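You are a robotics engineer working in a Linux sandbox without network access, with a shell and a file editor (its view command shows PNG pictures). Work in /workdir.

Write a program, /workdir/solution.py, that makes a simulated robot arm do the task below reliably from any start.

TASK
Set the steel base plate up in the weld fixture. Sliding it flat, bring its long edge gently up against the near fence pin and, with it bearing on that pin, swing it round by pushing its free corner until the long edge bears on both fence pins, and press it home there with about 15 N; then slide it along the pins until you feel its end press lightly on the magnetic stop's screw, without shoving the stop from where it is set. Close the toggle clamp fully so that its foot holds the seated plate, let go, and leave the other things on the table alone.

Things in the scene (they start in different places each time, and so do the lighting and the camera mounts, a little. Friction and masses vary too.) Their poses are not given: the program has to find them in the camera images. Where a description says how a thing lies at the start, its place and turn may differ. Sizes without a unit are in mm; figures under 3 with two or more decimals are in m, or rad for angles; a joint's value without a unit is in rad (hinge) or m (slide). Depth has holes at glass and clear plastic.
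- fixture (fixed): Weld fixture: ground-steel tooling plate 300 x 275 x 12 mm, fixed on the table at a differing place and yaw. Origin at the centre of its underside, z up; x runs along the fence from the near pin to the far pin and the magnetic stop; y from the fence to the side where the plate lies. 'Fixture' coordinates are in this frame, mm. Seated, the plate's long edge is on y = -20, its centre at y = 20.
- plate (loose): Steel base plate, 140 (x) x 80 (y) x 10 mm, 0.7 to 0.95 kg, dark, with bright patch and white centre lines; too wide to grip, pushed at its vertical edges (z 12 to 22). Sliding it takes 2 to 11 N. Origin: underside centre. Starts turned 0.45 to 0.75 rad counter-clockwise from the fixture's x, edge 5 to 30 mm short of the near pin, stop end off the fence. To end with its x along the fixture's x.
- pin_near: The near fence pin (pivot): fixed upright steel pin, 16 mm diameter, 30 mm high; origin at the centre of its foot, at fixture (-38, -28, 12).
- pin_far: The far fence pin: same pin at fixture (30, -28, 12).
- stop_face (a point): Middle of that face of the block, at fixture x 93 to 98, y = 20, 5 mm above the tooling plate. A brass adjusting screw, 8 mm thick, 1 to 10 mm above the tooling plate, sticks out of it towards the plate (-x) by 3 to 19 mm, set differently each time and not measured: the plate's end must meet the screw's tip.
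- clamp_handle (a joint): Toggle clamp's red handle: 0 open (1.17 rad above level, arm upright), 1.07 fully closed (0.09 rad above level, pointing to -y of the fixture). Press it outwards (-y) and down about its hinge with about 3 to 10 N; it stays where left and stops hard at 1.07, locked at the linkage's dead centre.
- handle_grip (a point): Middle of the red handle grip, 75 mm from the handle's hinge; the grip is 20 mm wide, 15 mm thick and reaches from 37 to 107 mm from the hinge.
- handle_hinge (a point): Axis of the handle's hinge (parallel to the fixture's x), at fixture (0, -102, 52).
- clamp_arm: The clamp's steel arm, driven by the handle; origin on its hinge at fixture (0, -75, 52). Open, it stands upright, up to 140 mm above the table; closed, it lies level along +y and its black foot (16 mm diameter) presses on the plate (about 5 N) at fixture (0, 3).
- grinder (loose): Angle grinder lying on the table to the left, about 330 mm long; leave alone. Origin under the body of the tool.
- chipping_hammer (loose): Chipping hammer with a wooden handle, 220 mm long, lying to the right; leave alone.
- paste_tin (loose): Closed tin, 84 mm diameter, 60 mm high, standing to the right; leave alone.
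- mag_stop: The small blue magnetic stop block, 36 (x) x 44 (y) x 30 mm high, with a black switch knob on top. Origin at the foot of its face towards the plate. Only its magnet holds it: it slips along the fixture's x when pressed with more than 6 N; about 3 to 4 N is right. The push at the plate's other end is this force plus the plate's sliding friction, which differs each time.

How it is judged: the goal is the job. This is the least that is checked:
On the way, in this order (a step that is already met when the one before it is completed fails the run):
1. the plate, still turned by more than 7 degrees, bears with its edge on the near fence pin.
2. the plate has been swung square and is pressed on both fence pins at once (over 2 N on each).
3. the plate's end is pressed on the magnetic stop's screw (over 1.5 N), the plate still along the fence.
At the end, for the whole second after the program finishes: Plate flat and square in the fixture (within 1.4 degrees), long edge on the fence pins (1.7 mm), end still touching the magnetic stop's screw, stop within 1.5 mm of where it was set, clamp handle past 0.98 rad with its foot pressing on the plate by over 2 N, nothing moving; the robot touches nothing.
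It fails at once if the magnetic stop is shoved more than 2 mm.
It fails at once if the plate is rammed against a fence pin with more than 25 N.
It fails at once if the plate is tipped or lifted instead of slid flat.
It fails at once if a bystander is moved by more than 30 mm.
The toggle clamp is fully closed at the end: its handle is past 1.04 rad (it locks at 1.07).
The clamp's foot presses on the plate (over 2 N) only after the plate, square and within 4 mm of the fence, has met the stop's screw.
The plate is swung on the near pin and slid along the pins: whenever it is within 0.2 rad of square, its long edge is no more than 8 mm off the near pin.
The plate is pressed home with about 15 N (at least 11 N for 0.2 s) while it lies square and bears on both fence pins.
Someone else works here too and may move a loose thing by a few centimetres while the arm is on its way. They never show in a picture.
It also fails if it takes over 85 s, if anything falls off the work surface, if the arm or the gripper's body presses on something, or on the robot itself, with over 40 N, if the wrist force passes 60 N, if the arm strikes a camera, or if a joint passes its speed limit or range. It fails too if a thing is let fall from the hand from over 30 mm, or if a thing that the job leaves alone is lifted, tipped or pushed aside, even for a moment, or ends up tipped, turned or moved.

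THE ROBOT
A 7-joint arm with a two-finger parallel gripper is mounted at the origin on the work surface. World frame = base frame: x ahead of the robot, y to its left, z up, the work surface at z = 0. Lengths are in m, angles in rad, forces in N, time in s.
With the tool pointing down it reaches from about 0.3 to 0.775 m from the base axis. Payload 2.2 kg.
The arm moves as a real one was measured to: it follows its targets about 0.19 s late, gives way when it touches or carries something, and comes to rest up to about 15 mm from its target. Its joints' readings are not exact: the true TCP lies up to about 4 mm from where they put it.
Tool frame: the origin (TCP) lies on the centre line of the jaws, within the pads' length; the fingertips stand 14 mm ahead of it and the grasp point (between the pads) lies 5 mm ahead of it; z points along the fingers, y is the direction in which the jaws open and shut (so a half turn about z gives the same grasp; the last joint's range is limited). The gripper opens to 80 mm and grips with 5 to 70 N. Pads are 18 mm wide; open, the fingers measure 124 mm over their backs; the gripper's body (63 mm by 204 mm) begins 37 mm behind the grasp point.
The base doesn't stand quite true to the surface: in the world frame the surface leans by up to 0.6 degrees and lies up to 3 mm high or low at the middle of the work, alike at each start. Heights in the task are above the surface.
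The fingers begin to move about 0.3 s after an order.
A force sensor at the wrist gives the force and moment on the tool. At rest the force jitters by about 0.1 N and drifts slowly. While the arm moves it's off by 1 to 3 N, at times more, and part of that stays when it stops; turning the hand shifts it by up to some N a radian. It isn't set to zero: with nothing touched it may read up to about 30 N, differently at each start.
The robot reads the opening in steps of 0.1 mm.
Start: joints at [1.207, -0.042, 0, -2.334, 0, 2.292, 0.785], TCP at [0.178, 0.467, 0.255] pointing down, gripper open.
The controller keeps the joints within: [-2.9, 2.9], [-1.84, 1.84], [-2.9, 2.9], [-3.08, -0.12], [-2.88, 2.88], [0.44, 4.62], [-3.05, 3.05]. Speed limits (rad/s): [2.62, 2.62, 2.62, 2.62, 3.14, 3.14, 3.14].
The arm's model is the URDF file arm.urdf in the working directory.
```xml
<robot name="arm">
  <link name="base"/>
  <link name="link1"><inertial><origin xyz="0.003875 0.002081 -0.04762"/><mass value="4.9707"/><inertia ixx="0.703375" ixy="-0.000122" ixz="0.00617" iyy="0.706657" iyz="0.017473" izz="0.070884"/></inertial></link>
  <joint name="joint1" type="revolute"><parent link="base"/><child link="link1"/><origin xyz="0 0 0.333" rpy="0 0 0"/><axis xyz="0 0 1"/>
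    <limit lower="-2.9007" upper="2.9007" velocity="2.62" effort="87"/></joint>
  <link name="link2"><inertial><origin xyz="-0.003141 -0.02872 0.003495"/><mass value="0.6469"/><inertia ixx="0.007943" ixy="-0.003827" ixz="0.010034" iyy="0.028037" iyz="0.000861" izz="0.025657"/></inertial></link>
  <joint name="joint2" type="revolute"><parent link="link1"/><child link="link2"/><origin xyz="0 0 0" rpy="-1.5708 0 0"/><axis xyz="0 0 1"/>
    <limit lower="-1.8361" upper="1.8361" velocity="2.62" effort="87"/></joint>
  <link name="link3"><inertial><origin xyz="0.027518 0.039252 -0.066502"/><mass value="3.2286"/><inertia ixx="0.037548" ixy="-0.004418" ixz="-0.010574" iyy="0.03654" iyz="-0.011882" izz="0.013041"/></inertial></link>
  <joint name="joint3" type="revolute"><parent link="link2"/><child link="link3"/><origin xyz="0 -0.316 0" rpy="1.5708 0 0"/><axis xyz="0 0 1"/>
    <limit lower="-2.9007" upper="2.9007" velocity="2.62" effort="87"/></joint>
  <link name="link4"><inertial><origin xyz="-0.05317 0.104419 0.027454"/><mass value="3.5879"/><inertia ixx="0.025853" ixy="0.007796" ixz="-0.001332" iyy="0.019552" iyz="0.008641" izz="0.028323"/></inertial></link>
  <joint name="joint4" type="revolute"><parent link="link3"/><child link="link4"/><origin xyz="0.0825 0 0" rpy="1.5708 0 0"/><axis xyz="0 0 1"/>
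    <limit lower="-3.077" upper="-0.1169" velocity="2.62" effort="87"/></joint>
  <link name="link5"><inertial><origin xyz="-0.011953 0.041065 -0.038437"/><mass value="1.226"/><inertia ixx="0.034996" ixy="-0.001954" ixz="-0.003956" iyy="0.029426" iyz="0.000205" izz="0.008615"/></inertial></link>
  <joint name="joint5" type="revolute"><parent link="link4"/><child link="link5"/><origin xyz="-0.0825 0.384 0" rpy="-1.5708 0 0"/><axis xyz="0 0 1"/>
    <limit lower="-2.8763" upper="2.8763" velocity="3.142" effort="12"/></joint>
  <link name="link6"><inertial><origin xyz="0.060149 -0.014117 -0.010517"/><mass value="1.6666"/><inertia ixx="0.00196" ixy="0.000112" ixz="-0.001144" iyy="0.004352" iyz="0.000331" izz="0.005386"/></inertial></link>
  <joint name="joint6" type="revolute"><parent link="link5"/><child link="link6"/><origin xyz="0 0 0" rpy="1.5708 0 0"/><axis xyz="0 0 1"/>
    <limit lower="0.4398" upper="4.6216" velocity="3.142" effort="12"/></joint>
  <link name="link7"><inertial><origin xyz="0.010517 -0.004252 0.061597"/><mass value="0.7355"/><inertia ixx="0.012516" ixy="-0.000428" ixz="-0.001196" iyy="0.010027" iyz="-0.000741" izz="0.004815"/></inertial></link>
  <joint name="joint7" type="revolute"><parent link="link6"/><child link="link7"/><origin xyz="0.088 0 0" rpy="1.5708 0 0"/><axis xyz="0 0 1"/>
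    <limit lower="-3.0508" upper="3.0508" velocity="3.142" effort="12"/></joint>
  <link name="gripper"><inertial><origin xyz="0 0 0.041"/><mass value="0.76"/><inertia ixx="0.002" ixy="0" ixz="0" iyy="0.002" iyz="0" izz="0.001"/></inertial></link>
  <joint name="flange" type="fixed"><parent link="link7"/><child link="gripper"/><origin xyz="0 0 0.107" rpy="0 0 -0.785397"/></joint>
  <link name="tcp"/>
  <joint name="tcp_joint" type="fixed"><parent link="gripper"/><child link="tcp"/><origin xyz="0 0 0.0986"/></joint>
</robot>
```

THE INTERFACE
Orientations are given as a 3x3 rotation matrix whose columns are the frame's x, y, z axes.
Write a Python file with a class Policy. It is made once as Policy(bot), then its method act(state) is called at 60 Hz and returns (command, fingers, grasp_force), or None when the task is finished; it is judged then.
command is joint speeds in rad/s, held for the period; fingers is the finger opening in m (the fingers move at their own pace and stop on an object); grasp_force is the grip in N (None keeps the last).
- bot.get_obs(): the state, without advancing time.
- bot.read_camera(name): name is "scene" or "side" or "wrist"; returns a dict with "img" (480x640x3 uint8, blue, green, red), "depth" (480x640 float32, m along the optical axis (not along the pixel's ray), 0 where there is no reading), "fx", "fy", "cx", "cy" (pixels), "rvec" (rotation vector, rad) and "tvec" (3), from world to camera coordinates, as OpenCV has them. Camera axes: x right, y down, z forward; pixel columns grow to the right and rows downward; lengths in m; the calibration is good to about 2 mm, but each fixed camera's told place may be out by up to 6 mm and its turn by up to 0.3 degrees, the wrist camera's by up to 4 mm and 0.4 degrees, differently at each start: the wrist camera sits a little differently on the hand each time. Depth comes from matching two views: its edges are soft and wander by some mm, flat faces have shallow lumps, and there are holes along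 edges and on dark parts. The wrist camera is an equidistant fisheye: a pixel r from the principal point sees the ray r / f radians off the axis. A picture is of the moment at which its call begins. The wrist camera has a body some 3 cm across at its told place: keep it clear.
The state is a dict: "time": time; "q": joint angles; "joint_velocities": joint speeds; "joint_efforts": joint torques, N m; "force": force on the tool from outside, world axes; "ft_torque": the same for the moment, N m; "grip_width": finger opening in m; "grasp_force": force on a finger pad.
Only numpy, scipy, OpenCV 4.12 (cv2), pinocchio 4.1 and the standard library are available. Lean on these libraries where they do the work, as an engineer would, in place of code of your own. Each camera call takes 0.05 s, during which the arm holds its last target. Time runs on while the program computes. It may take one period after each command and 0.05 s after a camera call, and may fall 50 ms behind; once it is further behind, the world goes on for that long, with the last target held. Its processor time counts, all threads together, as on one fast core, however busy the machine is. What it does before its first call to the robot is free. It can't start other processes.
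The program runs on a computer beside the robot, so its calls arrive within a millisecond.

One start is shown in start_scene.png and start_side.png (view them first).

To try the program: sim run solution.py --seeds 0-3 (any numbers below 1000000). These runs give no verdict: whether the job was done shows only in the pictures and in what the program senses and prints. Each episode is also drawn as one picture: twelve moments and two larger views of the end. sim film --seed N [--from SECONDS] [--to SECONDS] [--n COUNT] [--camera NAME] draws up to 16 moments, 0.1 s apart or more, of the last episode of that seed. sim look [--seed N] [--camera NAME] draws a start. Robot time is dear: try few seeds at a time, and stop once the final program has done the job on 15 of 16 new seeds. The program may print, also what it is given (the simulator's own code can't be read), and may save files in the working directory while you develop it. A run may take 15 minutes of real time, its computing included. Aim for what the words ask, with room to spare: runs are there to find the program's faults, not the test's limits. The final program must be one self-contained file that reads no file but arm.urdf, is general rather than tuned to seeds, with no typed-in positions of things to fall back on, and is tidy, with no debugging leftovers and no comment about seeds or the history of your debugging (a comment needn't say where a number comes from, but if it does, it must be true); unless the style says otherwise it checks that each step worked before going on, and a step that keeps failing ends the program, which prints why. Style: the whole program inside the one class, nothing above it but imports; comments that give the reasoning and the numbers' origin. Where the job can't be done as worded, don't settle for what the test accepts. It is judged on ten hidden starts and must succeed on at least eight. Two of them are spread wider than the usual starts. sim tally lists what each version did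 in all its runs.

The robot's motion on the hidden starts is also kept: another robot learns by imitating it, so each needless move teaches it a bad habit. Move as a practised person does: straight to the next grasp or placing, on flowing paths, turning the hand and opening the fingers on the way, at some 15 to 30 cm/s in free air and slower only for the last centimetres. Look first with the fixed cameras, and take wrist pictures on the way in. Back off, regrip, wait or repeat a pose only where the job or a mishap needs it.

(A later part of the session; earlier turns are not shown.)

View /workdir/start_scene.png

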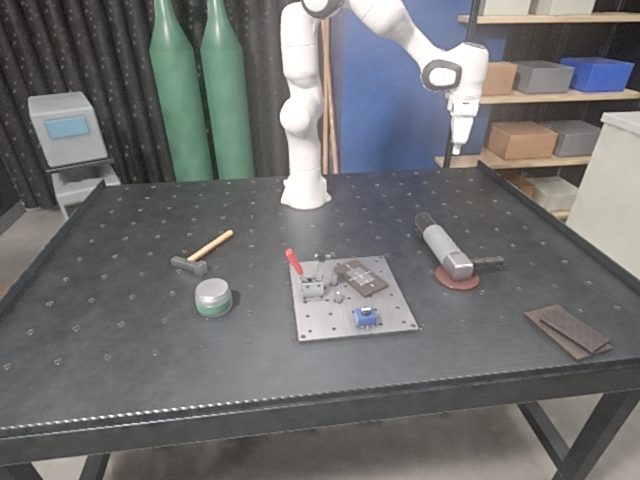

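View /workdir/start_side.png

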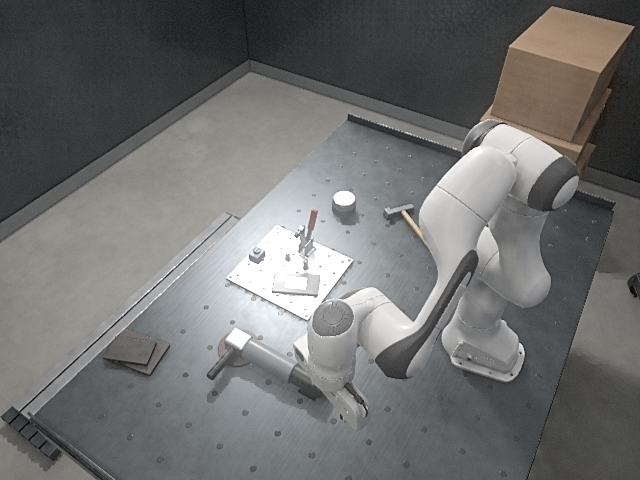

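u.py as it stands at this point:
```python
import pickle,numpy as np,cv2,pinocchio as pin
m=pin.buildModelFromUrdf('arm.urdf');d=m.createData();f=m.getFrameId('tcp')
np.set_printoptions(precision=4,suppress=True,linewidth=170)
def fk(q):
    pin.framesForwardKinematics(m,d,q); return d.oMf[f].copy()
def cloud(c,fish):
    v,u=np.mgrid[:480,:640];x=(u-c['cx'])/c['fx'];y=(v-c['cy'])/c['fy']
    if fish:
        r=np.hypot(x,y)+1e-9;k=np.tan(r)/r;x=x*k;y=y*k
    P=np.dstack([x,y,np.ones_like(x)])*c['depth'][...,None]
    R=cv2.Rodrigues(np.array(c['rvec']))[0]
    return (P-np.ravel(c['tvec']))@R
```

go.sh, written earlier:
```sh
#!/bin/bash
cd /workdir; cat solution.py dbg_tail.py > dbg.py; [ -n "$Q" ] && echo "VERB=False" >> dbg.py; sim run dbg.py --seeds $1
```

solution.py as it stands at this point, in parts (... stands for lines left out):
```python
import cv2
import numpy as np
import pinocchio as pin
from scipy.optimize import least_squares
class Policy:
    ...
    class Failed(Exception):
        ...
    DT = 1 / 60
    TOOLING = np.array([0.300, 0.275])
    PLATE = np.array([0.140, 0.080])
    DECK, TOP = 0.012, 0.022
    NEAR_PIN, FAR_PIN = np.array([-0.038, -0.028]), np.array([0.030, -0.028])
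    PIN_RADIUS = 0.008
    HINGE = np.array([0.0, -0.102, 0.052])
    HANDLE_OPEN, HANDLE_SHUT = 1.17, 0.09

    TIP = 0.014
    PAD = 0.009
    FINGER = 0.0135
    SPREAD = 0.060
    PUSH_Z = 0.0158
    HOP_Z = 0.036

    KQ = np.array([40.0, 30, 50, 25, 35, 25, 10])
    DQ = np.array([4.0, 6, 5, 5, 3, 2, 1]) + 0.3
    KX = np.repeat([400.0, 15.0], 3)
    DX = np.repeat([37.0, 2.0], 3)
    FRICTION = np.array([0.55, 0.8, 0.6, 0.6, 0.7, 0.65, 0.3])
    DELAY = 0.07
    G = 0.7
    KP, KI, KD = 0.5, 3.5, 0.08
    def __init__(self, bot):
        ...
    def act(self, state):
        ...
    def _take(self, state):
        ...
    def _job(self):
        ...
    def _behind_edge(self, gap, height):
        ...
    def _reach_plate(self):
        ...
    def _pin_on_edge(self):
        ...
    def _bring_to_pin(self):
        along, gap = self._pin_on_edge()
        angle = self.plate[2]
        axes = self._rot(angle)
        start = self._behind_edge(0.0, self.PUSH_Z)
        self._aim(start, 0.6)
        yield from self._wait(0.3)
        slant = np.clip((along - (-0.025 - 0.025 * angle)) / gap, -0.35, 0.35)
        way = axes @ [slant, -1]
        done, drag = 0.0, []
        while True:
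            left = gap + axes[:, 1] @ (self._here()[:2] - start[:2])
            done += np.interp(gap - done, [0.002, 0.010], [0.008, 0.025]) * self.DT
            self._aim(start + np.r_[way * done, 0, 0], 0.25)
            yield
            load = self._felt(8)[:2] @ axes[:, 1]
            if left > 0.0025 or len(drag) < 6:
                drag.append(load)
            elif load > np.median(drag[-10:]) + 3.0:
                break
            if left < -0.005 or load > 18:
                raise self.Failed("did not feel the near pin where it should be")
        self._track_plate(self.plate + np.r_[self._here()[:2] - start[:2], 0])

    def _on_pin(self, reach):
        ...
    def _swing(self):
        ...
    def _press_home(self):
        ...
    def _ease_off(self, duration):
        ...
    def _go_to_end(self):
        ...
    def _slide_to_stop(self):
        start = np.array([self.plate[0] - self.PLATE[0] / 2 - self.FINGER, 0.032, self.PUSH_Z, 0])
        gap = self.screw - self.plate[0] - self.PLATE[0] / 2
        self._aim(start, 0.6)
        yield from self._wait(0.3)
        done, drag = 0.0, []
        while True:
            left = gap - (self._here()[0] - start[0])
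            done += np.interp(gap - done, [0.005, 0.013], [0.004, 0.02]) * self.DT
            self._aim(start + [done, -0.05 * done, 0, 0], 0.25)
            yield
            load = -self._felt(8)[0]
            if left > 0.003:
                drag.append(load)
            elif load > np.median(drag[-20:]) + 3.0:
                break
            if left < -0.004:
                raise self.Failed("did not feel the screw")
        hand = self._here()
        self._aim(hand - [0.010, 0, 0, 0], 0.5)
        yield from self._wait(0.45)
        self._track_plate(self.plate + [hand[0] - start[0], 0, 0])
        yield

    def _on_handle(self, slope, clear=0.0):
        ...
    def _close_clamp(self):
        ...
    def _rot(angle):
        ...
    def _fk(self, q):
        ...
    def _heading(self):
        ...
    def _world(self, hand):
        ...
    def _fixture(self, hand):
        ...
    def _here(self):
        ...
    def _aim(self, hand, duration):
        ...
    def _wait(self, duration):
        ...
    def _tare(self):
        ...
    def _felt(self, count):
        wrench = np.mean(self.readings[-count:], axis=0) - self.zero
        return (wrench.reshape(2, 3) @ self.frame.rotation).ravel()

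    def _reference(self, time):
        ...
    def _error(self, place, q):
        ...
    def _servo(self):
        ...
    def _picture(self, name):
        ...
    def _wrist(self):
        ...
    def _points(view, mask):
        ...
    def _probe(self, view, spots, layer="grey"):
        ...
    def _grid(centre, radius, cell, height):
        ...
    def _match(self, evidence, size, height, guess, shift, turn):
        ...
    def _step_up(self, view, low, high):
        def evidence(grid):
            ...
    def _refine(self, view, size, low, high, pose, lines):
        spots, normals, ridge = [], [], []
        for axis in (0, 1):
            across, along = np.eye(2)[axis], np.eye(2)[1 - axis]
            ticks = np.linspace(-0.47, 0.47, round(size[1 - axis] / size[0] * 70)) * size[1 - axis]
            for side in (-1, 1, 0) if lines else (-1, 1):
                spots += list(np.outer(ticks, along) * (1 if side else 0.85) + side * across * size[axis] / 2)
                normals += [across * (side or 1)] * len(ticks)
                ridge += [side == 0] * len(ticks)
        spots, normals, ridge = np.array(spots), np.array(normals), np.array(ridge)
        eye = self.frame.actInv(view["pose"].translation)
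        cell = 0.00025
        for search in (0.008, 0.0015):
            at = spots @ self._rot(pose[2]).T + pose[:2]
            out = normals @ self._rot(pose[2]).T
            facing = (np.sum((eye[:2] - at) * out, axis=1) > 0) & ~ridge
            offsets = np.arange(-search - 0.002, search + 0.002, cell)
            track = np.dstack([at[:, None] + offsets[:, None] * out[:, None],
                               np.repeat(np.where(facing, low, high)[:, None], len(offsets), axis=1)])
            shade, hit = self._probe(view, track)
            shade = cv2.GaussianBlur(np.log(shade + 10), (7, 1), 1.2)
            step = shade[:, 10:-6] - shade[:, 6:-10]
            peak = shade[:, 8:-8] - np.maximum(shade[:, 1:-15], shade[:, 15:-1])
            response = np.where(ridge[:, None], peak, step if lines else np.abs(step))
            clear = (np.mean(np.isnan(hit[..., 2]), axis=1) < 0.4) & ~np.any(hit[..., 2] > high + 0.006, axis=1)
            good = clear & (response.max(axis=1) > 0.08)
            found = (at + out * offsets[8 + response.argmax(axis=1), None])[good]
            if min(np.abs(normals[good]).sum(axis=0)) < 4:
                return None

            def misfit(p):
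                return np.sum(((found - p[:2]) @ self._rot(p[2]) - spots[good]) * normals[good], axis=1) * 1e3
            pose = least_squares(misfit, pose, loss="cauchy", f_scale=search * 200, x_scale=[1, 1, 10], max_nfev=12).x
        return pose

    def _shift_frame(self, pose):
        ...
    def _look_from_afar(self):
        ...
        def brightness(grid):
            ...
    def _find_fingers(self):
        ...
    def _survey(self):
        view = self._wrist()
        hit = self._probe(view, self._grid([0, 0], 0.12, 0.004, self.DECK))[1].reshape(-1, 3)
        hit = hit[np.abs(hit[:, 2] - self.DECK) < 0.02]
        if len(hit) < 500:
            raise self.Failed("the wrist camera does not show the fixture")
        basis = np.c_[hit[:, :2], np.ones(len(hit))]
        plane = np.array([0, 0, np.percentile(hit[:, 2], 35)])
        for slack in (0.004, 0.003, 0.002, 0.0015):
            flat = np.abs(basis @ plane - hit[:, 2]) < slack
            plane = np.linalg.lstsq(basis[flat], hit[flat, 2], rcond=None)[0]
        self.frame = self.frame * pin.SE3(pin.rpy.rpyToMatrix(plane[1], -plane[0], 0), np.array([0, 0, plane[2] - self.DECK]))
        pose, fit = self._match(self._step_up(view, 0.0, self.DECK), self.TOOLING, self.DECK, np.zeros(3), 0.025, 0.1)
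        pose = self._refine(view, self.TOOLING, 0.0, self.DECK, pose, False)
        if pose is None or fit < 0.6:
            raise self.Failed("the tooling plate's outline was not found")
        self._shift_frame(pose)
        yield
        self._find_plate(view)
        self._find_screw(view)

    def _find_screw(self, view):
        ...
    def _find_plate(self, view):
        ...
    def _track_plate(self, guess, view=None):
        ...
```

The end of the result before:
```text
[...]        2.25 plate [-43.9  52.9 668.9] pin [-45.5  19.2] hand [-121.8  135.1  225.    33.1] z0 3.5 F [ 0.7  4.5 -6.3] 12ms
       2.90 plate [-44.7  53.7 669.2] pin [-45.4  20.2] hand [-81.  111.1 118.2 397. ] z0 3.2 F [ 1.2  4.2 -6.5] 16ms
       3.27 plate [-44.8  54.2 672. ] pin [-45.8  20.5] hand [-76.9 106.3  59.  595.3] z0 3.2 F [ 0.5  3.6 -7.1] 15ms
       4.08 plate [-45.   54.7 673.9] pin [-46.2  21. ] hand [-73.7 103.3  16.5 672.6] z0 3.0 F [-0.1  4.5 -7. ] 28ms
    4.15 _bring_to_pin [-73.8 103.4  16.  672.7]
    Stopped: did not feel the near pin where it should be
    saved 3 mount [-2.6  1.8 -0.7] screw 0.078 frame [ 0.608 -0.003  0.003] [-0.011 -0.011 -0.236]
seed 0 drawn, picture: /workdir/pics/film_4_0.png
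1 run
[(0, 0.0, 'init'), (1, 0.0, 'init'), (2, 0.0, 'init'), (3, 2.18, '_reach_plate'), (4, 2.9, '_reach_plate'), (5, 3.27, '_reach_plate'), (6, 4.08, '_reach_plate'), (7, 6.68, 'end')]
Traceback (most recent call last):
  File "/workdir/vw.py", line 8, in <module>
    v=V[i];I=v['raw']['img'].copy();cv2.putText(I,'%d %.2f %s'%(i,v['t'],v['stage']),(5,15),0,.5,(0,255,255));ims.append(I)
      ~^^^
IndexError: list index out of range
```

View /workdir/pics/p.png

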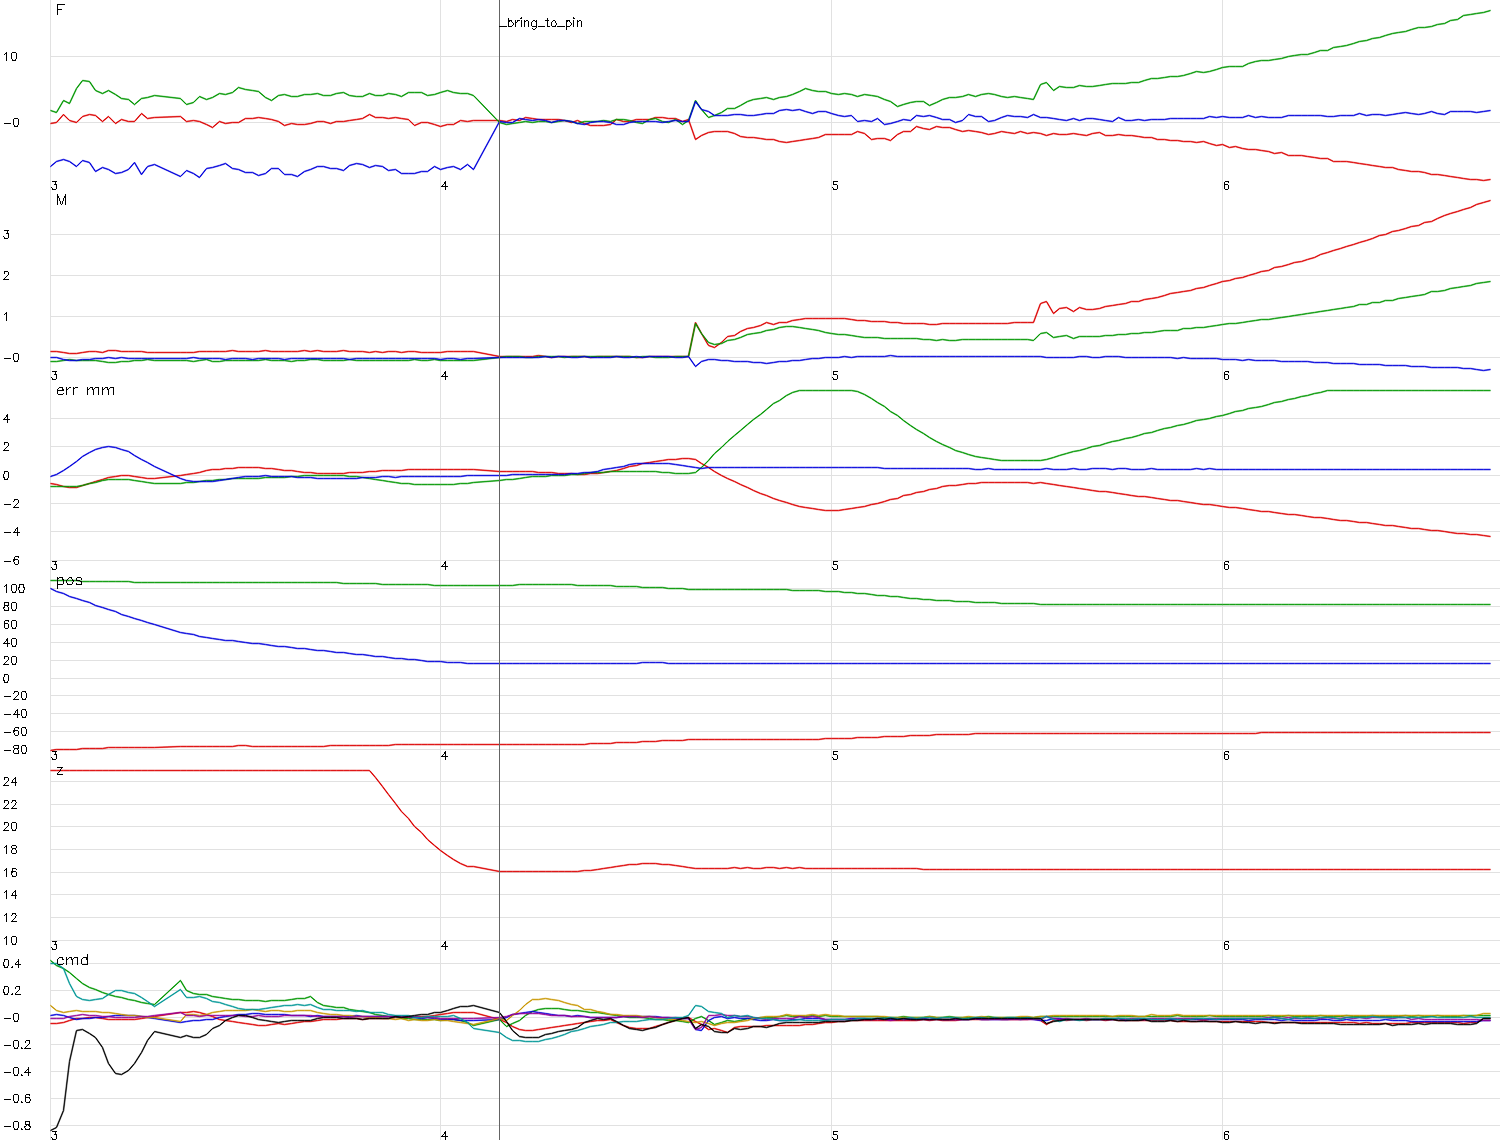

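```bash
cd /workdir; cat > sv.py <<'E'
# replay the survey of recorded runs and draw the fit
from u import *
from solution import Policy
import sys
out=[]
for n in sys.argv[1:]:
    r=pickle.load(open(f'd/run_{n}.pkl','rb'));V=r['views']
    class Bot:
        i=0
        def get_obs(s): return dict(time=0,q=V[0]['q'],joint_velocities=np.zeros(7),grip_width=.0805,force=np.zeros(3),ft_torque=np.zeros(3))
        def read_camera(s,n): s.i+=1;return dict(V[s.i-1]['raw'])
    b=Bot();p=Policy(b);p._look_from_afar();c=(p.frame.translation.copy(),pin.rpy.matrixToRpy(p.frame.rotation)[2],p.plate.copy());p.q=V[3]['q'];list(p._survey())
    print(n,'coarse err',(c[0]-p.frame.translation)*1e3,round(c[1]-pin.rpy.matrixToRpy(p.frame.rotation)[2],3),(c[2]-p.plate)*1e3,'|',p.frame.translation,pin.rpy.matrixToRpy(p.frame.rotation),p.plate,p.screw,np.array(p._pin_on_edge()))
    k=.0004 if len(sys.argv)<4 else .0007;b.i=3;v=p._wrist();g=p._grid([0,0],.168,k,.012);I=p._probe(v,g,'img')[0]
    px=lambda a:tuple(int(x) for x in np.round(np.array(a)/k+.168/k))
    for c in(p.NEAR_PIN,p.FAR_PIN):cv2.circle(I,px(c),int(.011/k),(0,255,0))
    for x in (-.125,-.075,-.025,.025,.075,.125):
        for y in (-.11,-.055,0,.055,.11):cv2.circle(I,px([x,y]),1,(0,255,255))
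    cv2.rectangle(I,px(-p.TOOLING/2),px(p.TOOLING/2),(0,255,0))
    if p.screw is not None:
        for sx in np.ravel(p.screw):cv2.line(I,px([sx,0.01]),px([sx,.03]),(0,0,255))
    out.append(I[::-1])
w=2 if len(out)<3 else 4
while len(out)%w:out.append(out[0]*0)
cv2.imwrite('pics/o.png',np.vstack([np.hstack(out[i:i+w]) for i in range(0,len(out),w)]))
E
python3 sv.py 2 3
```

View /workdir/pics/o.png

```text
2 coarse err [-11.3053   8.6644  -3.9715] 0.002 [ -1.9402   7.2014 -32.8918] | [ 0.608  -0.0036  0.004 ] [-0.014  -0.0119 -0.2352] [-0.0441  0.0528  0.6679] None [-0.0453  0.0192]
3 coarse err [-10.9067   8.0756  -3.5354] 0.003 [ -2.0799   7.0635 -33.9896] | [ 0.6076 -0.003   0.0035] [-0.0112 -0.0108 -0.2359] [-0.0439  0.0529  0.669 ] 0.078 [-0.0456  0.0192]
```

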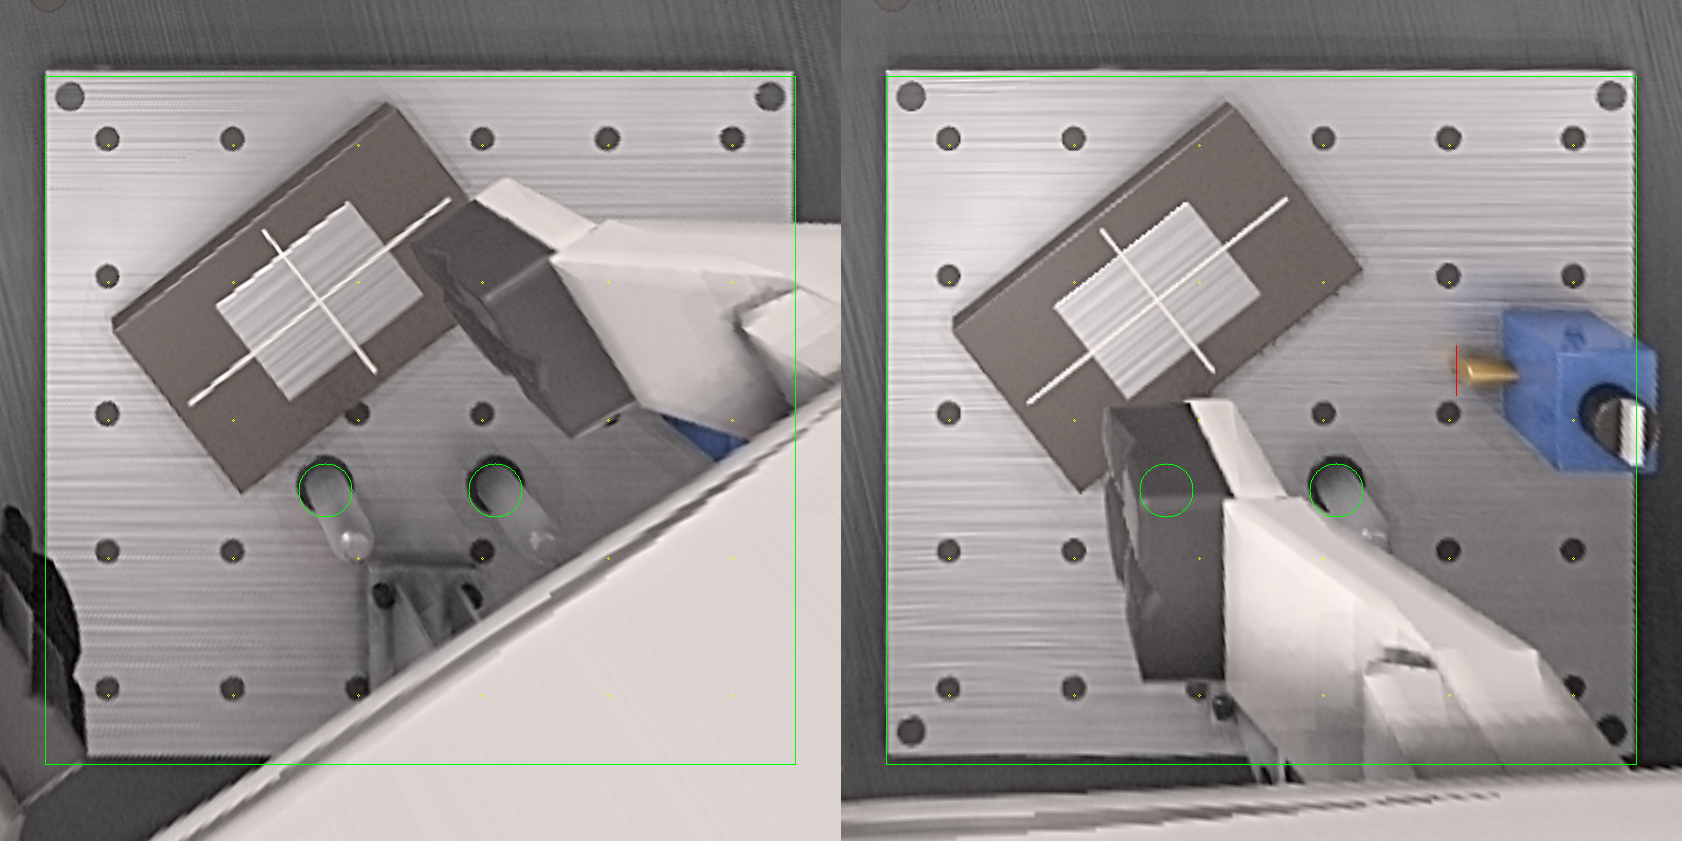

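```bash
cd /workdir; python3 - <<'E'
s=open('solution.py').read()
def rep(a,b):
    global s
    assert a in s,a
    s=s.replace(a,b)
rep("step if lines else np.abs(step)","step if lines else -step")
rep("self._refine(view, self.TOOLING, 0.0, self.DECK, pose, False)","self._refine(view, self.TOOLING, self.DECK, self.DECK, pose, False)")
rep('''        return (wrench.reshape(2, 3) @ self.frame.rotation).ravel()''','''        force, moment = wrench.reshape(2, 3) @ self.frame.rotation
        return np.r_[-moment[1] / self.LEVER, moment[0] / self.LEVER, force[2], moment]''')
rep("    PAD = 0.009\n","    PAD = 0.009\n    LEVER = 0.218\n")
rep('''            load = self._felt(8)[:2] @ axes[:, 1]
            if left > 0.0025 or len(drag) < 6:
                drag.append(load)
            elif load > np.median(drag[-10:]) + 3.0:
                break
            if left < -0.005 or load > 18:
''','''            load = self._felt(4)[:2] @ axes[:, 1]
            if gap - left > 0.0015:
                drag.append(load)
            if left < 0.005 and (load > 13 or (len(drag) > 8 and load > np.median(drag[-45:]) + 2.0)):
                break
            if left < -0.005 or load > 16:
''')
rep("[0.008, 0.025]","[0.008, 0.02]")
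rep('''            load = -self._felt(8)[0]
            if left > 0.003:
                drag.append(load)
            elif load > np.median(drag[-20:]) + 3.0:''','''            load = -self._felt(3)[0]
            if left > 0.003:
                drag.append(load)
            elif load > np.median(drag[-20:]) + 3.0:''')
open('solution.py','w').write(s)
E
python3 sv.py 2 3; ./go.sh 0; python3 pl.py 4 3.5
```

View /workdir/pics/p.png

```text
2 coarse err [-11.8726   6.2578  -3.9416] 0.002 [ -1.9432   9.69   -33.2341] | [ 0.6085 -0.0012  0.0039] [-0.014  -0.0119 -0.2355] [-0.0441  0.0503  0.6682] None [-0.0438  0.0172]
3 coarse err [-11.5312   5.5291  -3.5168] 0.003 [ -2.0588   9.6891 -33.8446] | [ 0.6082 -0.0005  0.0035] [-0.0112 -0.0108 -0.236 ] [-0.0439  0.0503  0.6688] 0.078 [-0.0439  0.0171]
seed 0: ran (24.55 s)
  peaks (forces smoothed over 0.04 s; joint_speed as a share of its limit): {'wrist_N': 19.25, 'joint_speed': 0.3}
  printed:
    0.15 _reach_plate [-514.3  352.1  239.7 -130.7]
       2.25 plate [-43.9  50.3 668.9] pin [-43.9  17.1] hand [-121.8  132.5  225.1   33.2] z0 3.5 F [ 0.8  0.4 -6.3] 20ms
       2.90 plate [-44.7  51.  669.4] pin [-43.8  18.1] hand [-81.1 108.5 118.2 397.1] z0 3.2 F [ 0.5  0.6 -6.5] 16ms
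       3.27 plate [-44.8  51.5 671.8] pin [-44.2  18.5] hand [-76.9 103.6  59.  595.5] z0 3.2 F [ 0.4  0.6 -7.1] 15ms
       4.08 plate [-45.   52.1 673.7] pin [-44.5  19. ] hand [-73.7 100.7  16.5 672.3] z0 3.0 F [ 0.4  0.6 -7. ] 31ms
    4.15 _bring_to_pin [-73.7 100.8  16.  672.5]
       6.10 plate [-36.9  36.4 673.6] pin [-41.    1.6] hand [-60.4  80.2  16.4 673.2] z0 2.8 F [-3.1  5.8  1.2] 29ms
    6.10 _swing [-60.4  80.2  16.4 673.2]
       6.52 plate [-35.8  35.1 630.8] pin [-39.    1.6] hand [-57.5  80.5  16.4 618.7] z0 2.8 F [-2.5  2.9  2.5] 28ms
       6.93 plate [-32.4  32.1 513.3] pin [-34.4   1.6] hand [-48.1  81.4  15.2 472.4] z0 2.7 F [-2.3  2.2  2.9] 31ms
       7.35 plate [-29.3  29.8 400.9] pin [-30.6   1.8] hand [-38.6  80.9  14.5 360.5] z0 3.0 F [-2.1  1.5  1. ] 44ms
       7.77 plate [-26.3  27.8 292.2] pin [-27.3   2. ] hand [-28.8  79.6  14.7 251.4] z0 2.8 F [-1.7  1.3 -0.1] 26ms
       8.18 plate [-24.1  25.4 184.2] pin [-23.4   1.9] hand [-19.3  77.9  15.4 142.6] z0 2.7 F [-1.5  1.4 -0.1] 29ms
       8.60 plate [-22.1  22.9  91.6] pin [-20.5   1.3] hand [-11.1  74.4  15.8  61. ] z0 2.7 F [-1.3  1.5 -0.5] 26ms
       9.02 plate [-21.   21.5  36.7] pin [-18.8   0.8] hand [-6.7 71.5 16.  24.7] z0 2.8 F [-1.3  1.6  0.2] 34ms
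    9.35 _press_home [-5.1 70.3 16.   8.6]
       10.85 plate [-20.1  20.1   6.3] pin [-18.2   0. ] hand [-4.2 69.  16.  -0.6] z0 2.6 F [-3.1 16.3  0.9] 31ms
    11.20 _go_to_end [-4.3 69.5 16.1  0. ]
       13.05 plate [-21.3  22.9   6.7] pin [-17.1   2.8] hand [-114.    32.    16.5   -2.3] z0 2.3 F [ 0.1 -0.   0.1] 30ms
    13.12 _slide_to_stop [-113.9   32.    16.4   -2.3]
       16.97 plate [ 5.6 22.4  2.1] pin [-43.7   2.3] hand [-78.6  30.5  15.7   0.7] z0 2.2 F [-0.1 -0.   0. ] 28ms
    17.03 _close_clamp [-79.   30.4  16.1   0.7]
    saved 4 mount [-2.6  1.8 -0.7] screw 0.078 frame [ 0.608 -0.     0.002] [-0.011 -0.011 -0.236]
seed 0 drawn, picture: /workdir/pics/film_5_0.png
1 run
```

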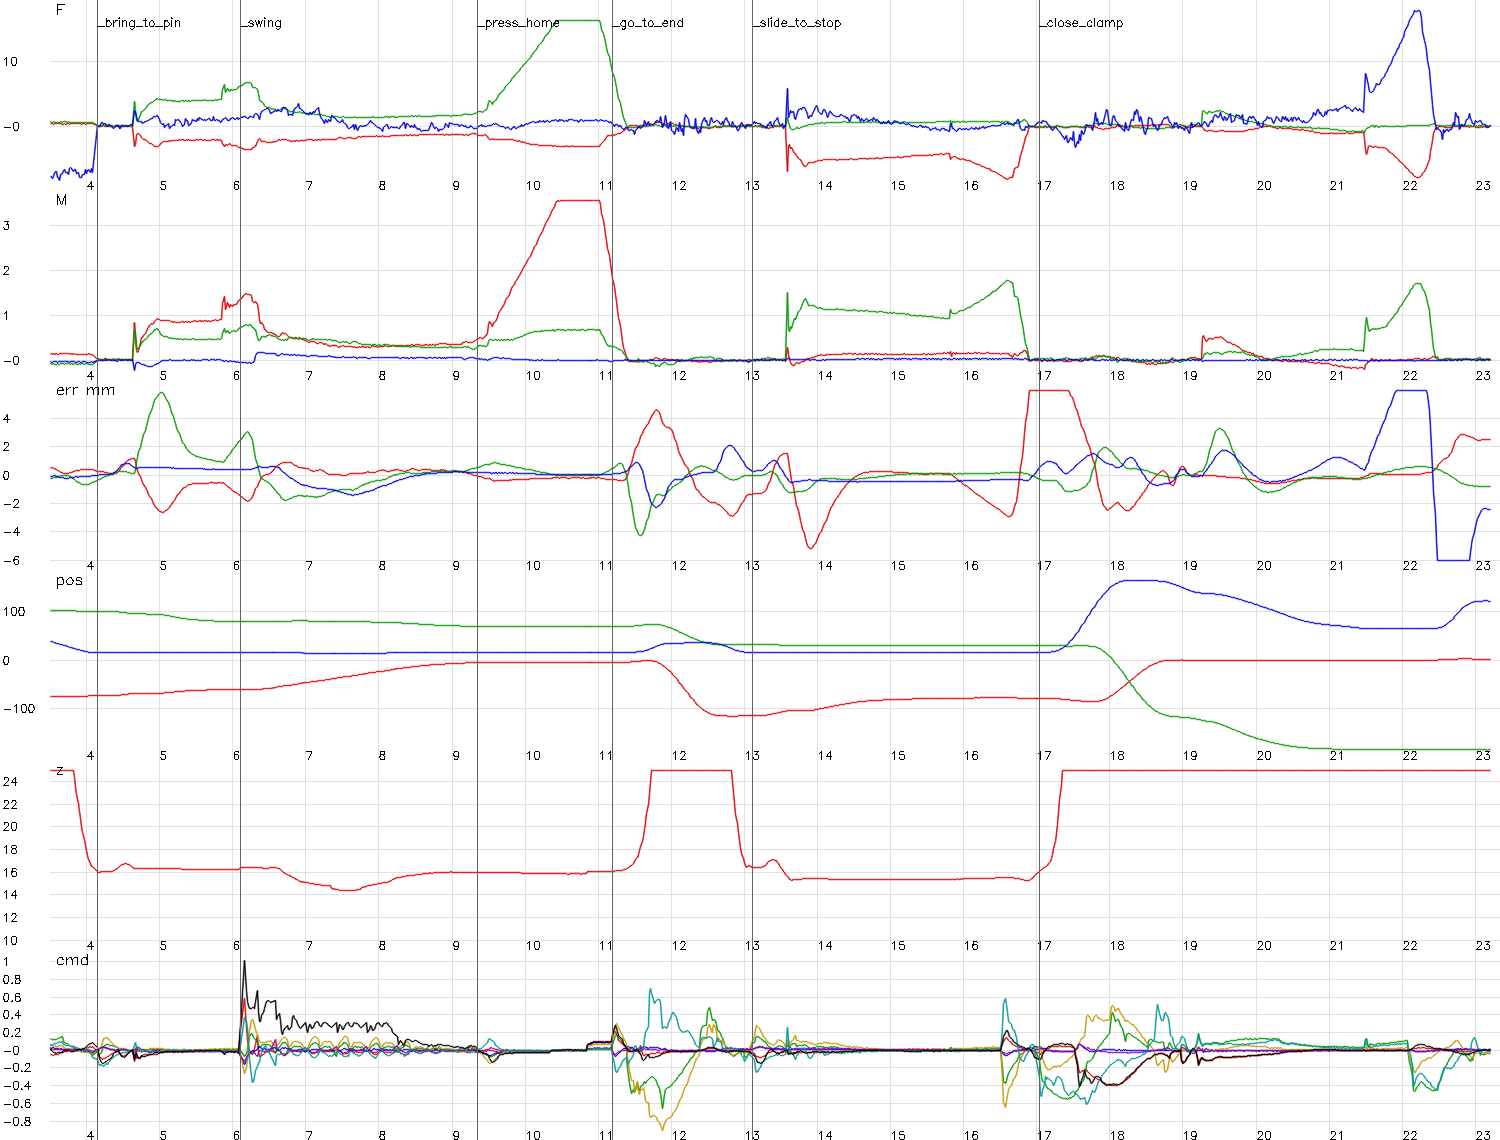

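```bash
cd /workdir; cat > tr.py <<'E'
from u import *
from solution import Policy
import sys
r=pickle.load(open(f'd/run_{sys.argv[1]}.pkl','rb'));V=r['views'];out=[]
print([(i,round(v['t'],2),v['stage']) for i,v in enumerate(V)])
for i in map(int,sys.argv[2].split(',')):
    w=V[i]
    class Bot:
        def get_obs(s): return dict(time=0,q=w['q'],joint_velocities=np.zeros(7),grip_width=w['width'],force=np.zeros(3),ft_torque=np.zeros(3))
        def read_camera(s,n): return dict(w['raw'])
    p=Policy(Bot());p.frame=pin.SE3(w['frame']);p.mount=w['mount'];v=p._wrist();I=w['raw']['img'].copy()
    if 'out' in w:
        o=w['out'];eye=p.frame.actInv(v['pose'])
        for z,c in((.012,(0,255,255)),(.022,(0,255,0))):
            u=np.linspace(-1,1,25);P=np.vstack([np.c_[u*.07,u*0+k] for k in(-.04,0,.04)]+[np.c_[u*0+k,u*.04] for k in(-.07,0,.07)])@p._rot(o[2]).T+o[:2]
            L=(np.c_[P,np.full(len(P),z)]-eye.translation)@eye.rotation
            for a in cv2.fisheye.projectPoints(L[None],np.zeros(3),np.zeros(3),v['K'],np.zeros(4))[0][0]:cv2.circle(I,tuple(int(round(x)) for x in a),0,c,-1)
    out.append(cv2.resize(I[160:],None,fx=1.5,fy=1.5,interpolation=cv2.INTER_NEAREST))
if len(out)%2:out.append(out[0]*0)
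cv2.imwrite('pics/v.png',np.vstack([np.hstack(out[i:i+2]) for i in range(0,len(out),2)]))
E
python3 tr.py 4 7,11,15,16,17,18
```

View /workdir/pics/v.png

View /workdir/pics/film_5_0.png

```text
[(0, 0.0, 'init'), (1, 0.0, 'init'), (2, 0.0, 'init'), (3, 2.18, '_reach_plate'), (4, 2.9, '_reach_plate'), (5, 3.27, '_reach_plate'), (6, 4.08, '_reach_plate'), (7, 6.1, '_bring_to_pin'), (8, 6.52, '_swing'), (9, 6.93, '_swing'), (10, 7.35, '_swing'), (11, 7.77, '_swing'), (12, 8.18, '_swing'), (13, 8.6, '_swing'), (14, 9.02, '_swing'), (15, 10.85, '_press_home'), (16, 13.05, '_go_to_end'), (17, 16.97, '_slide_to_stop'), (18, 23.2, 'end')]
```

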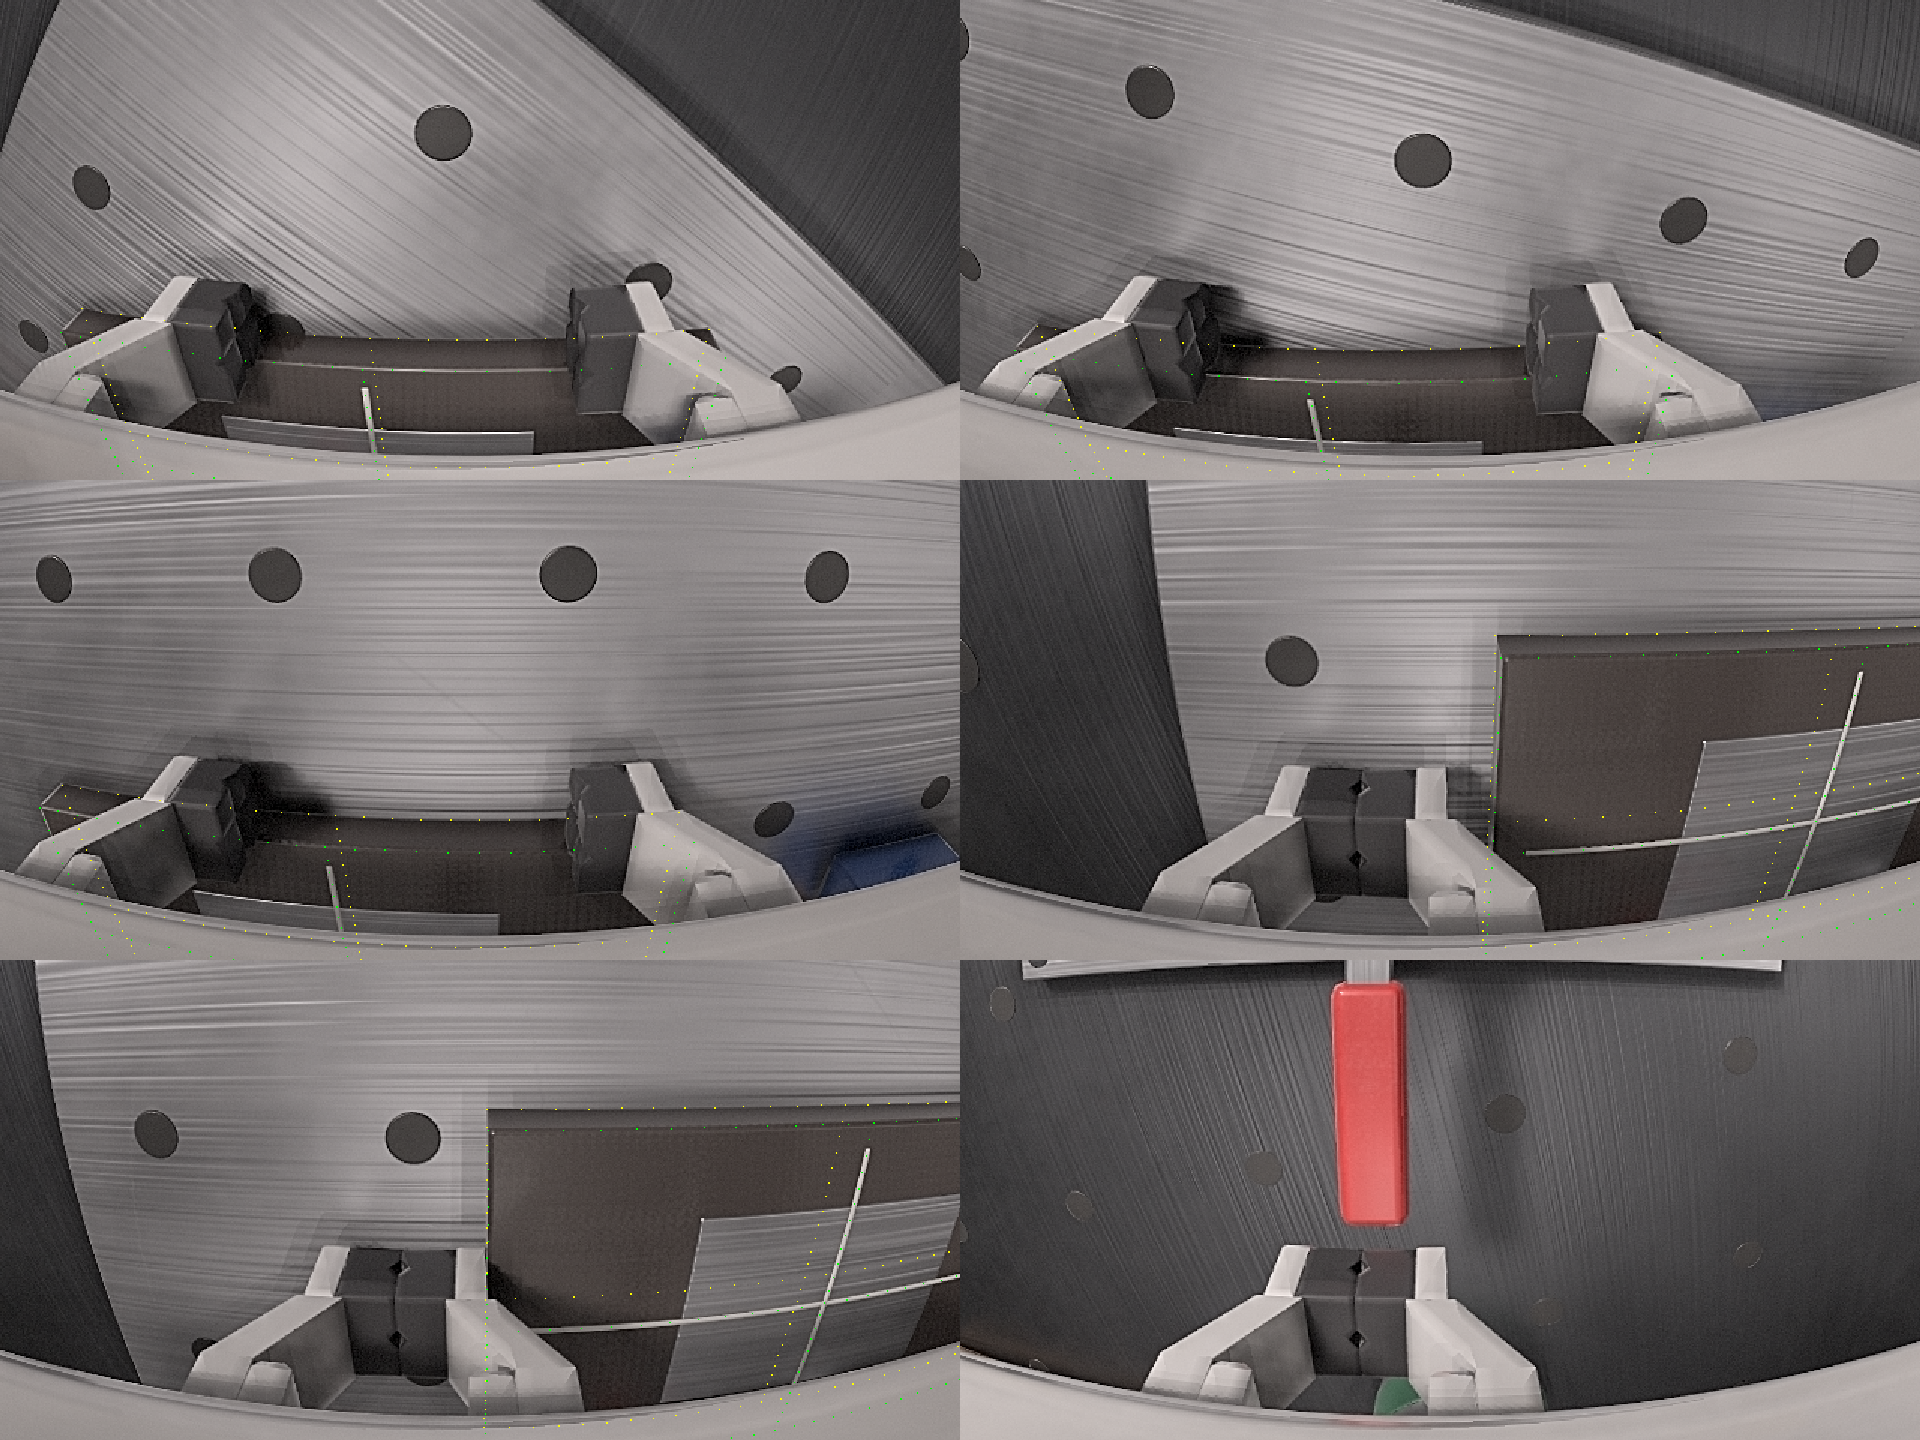

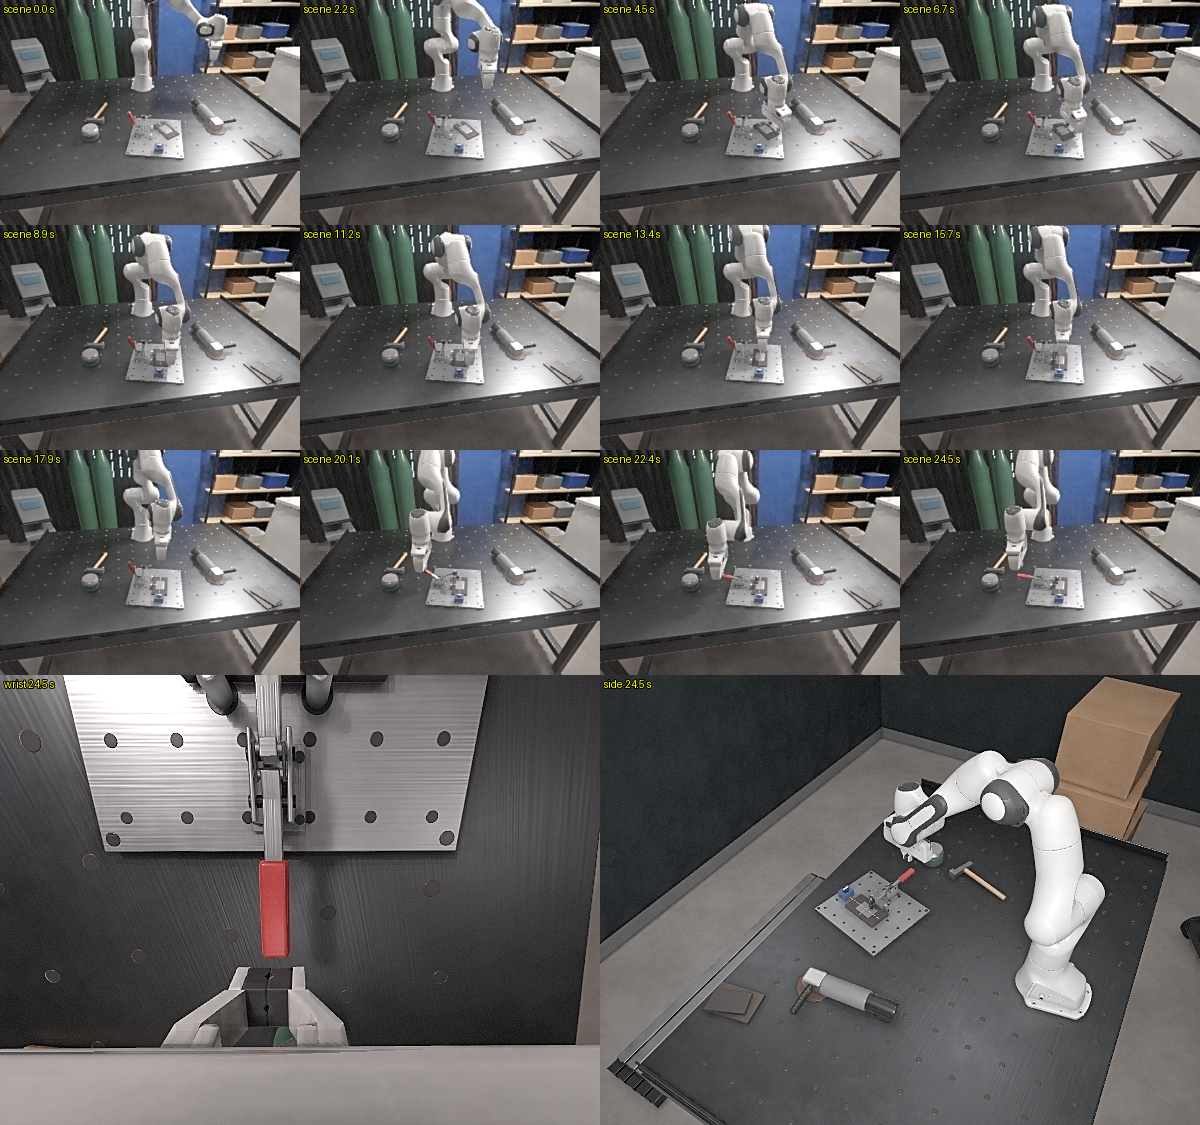

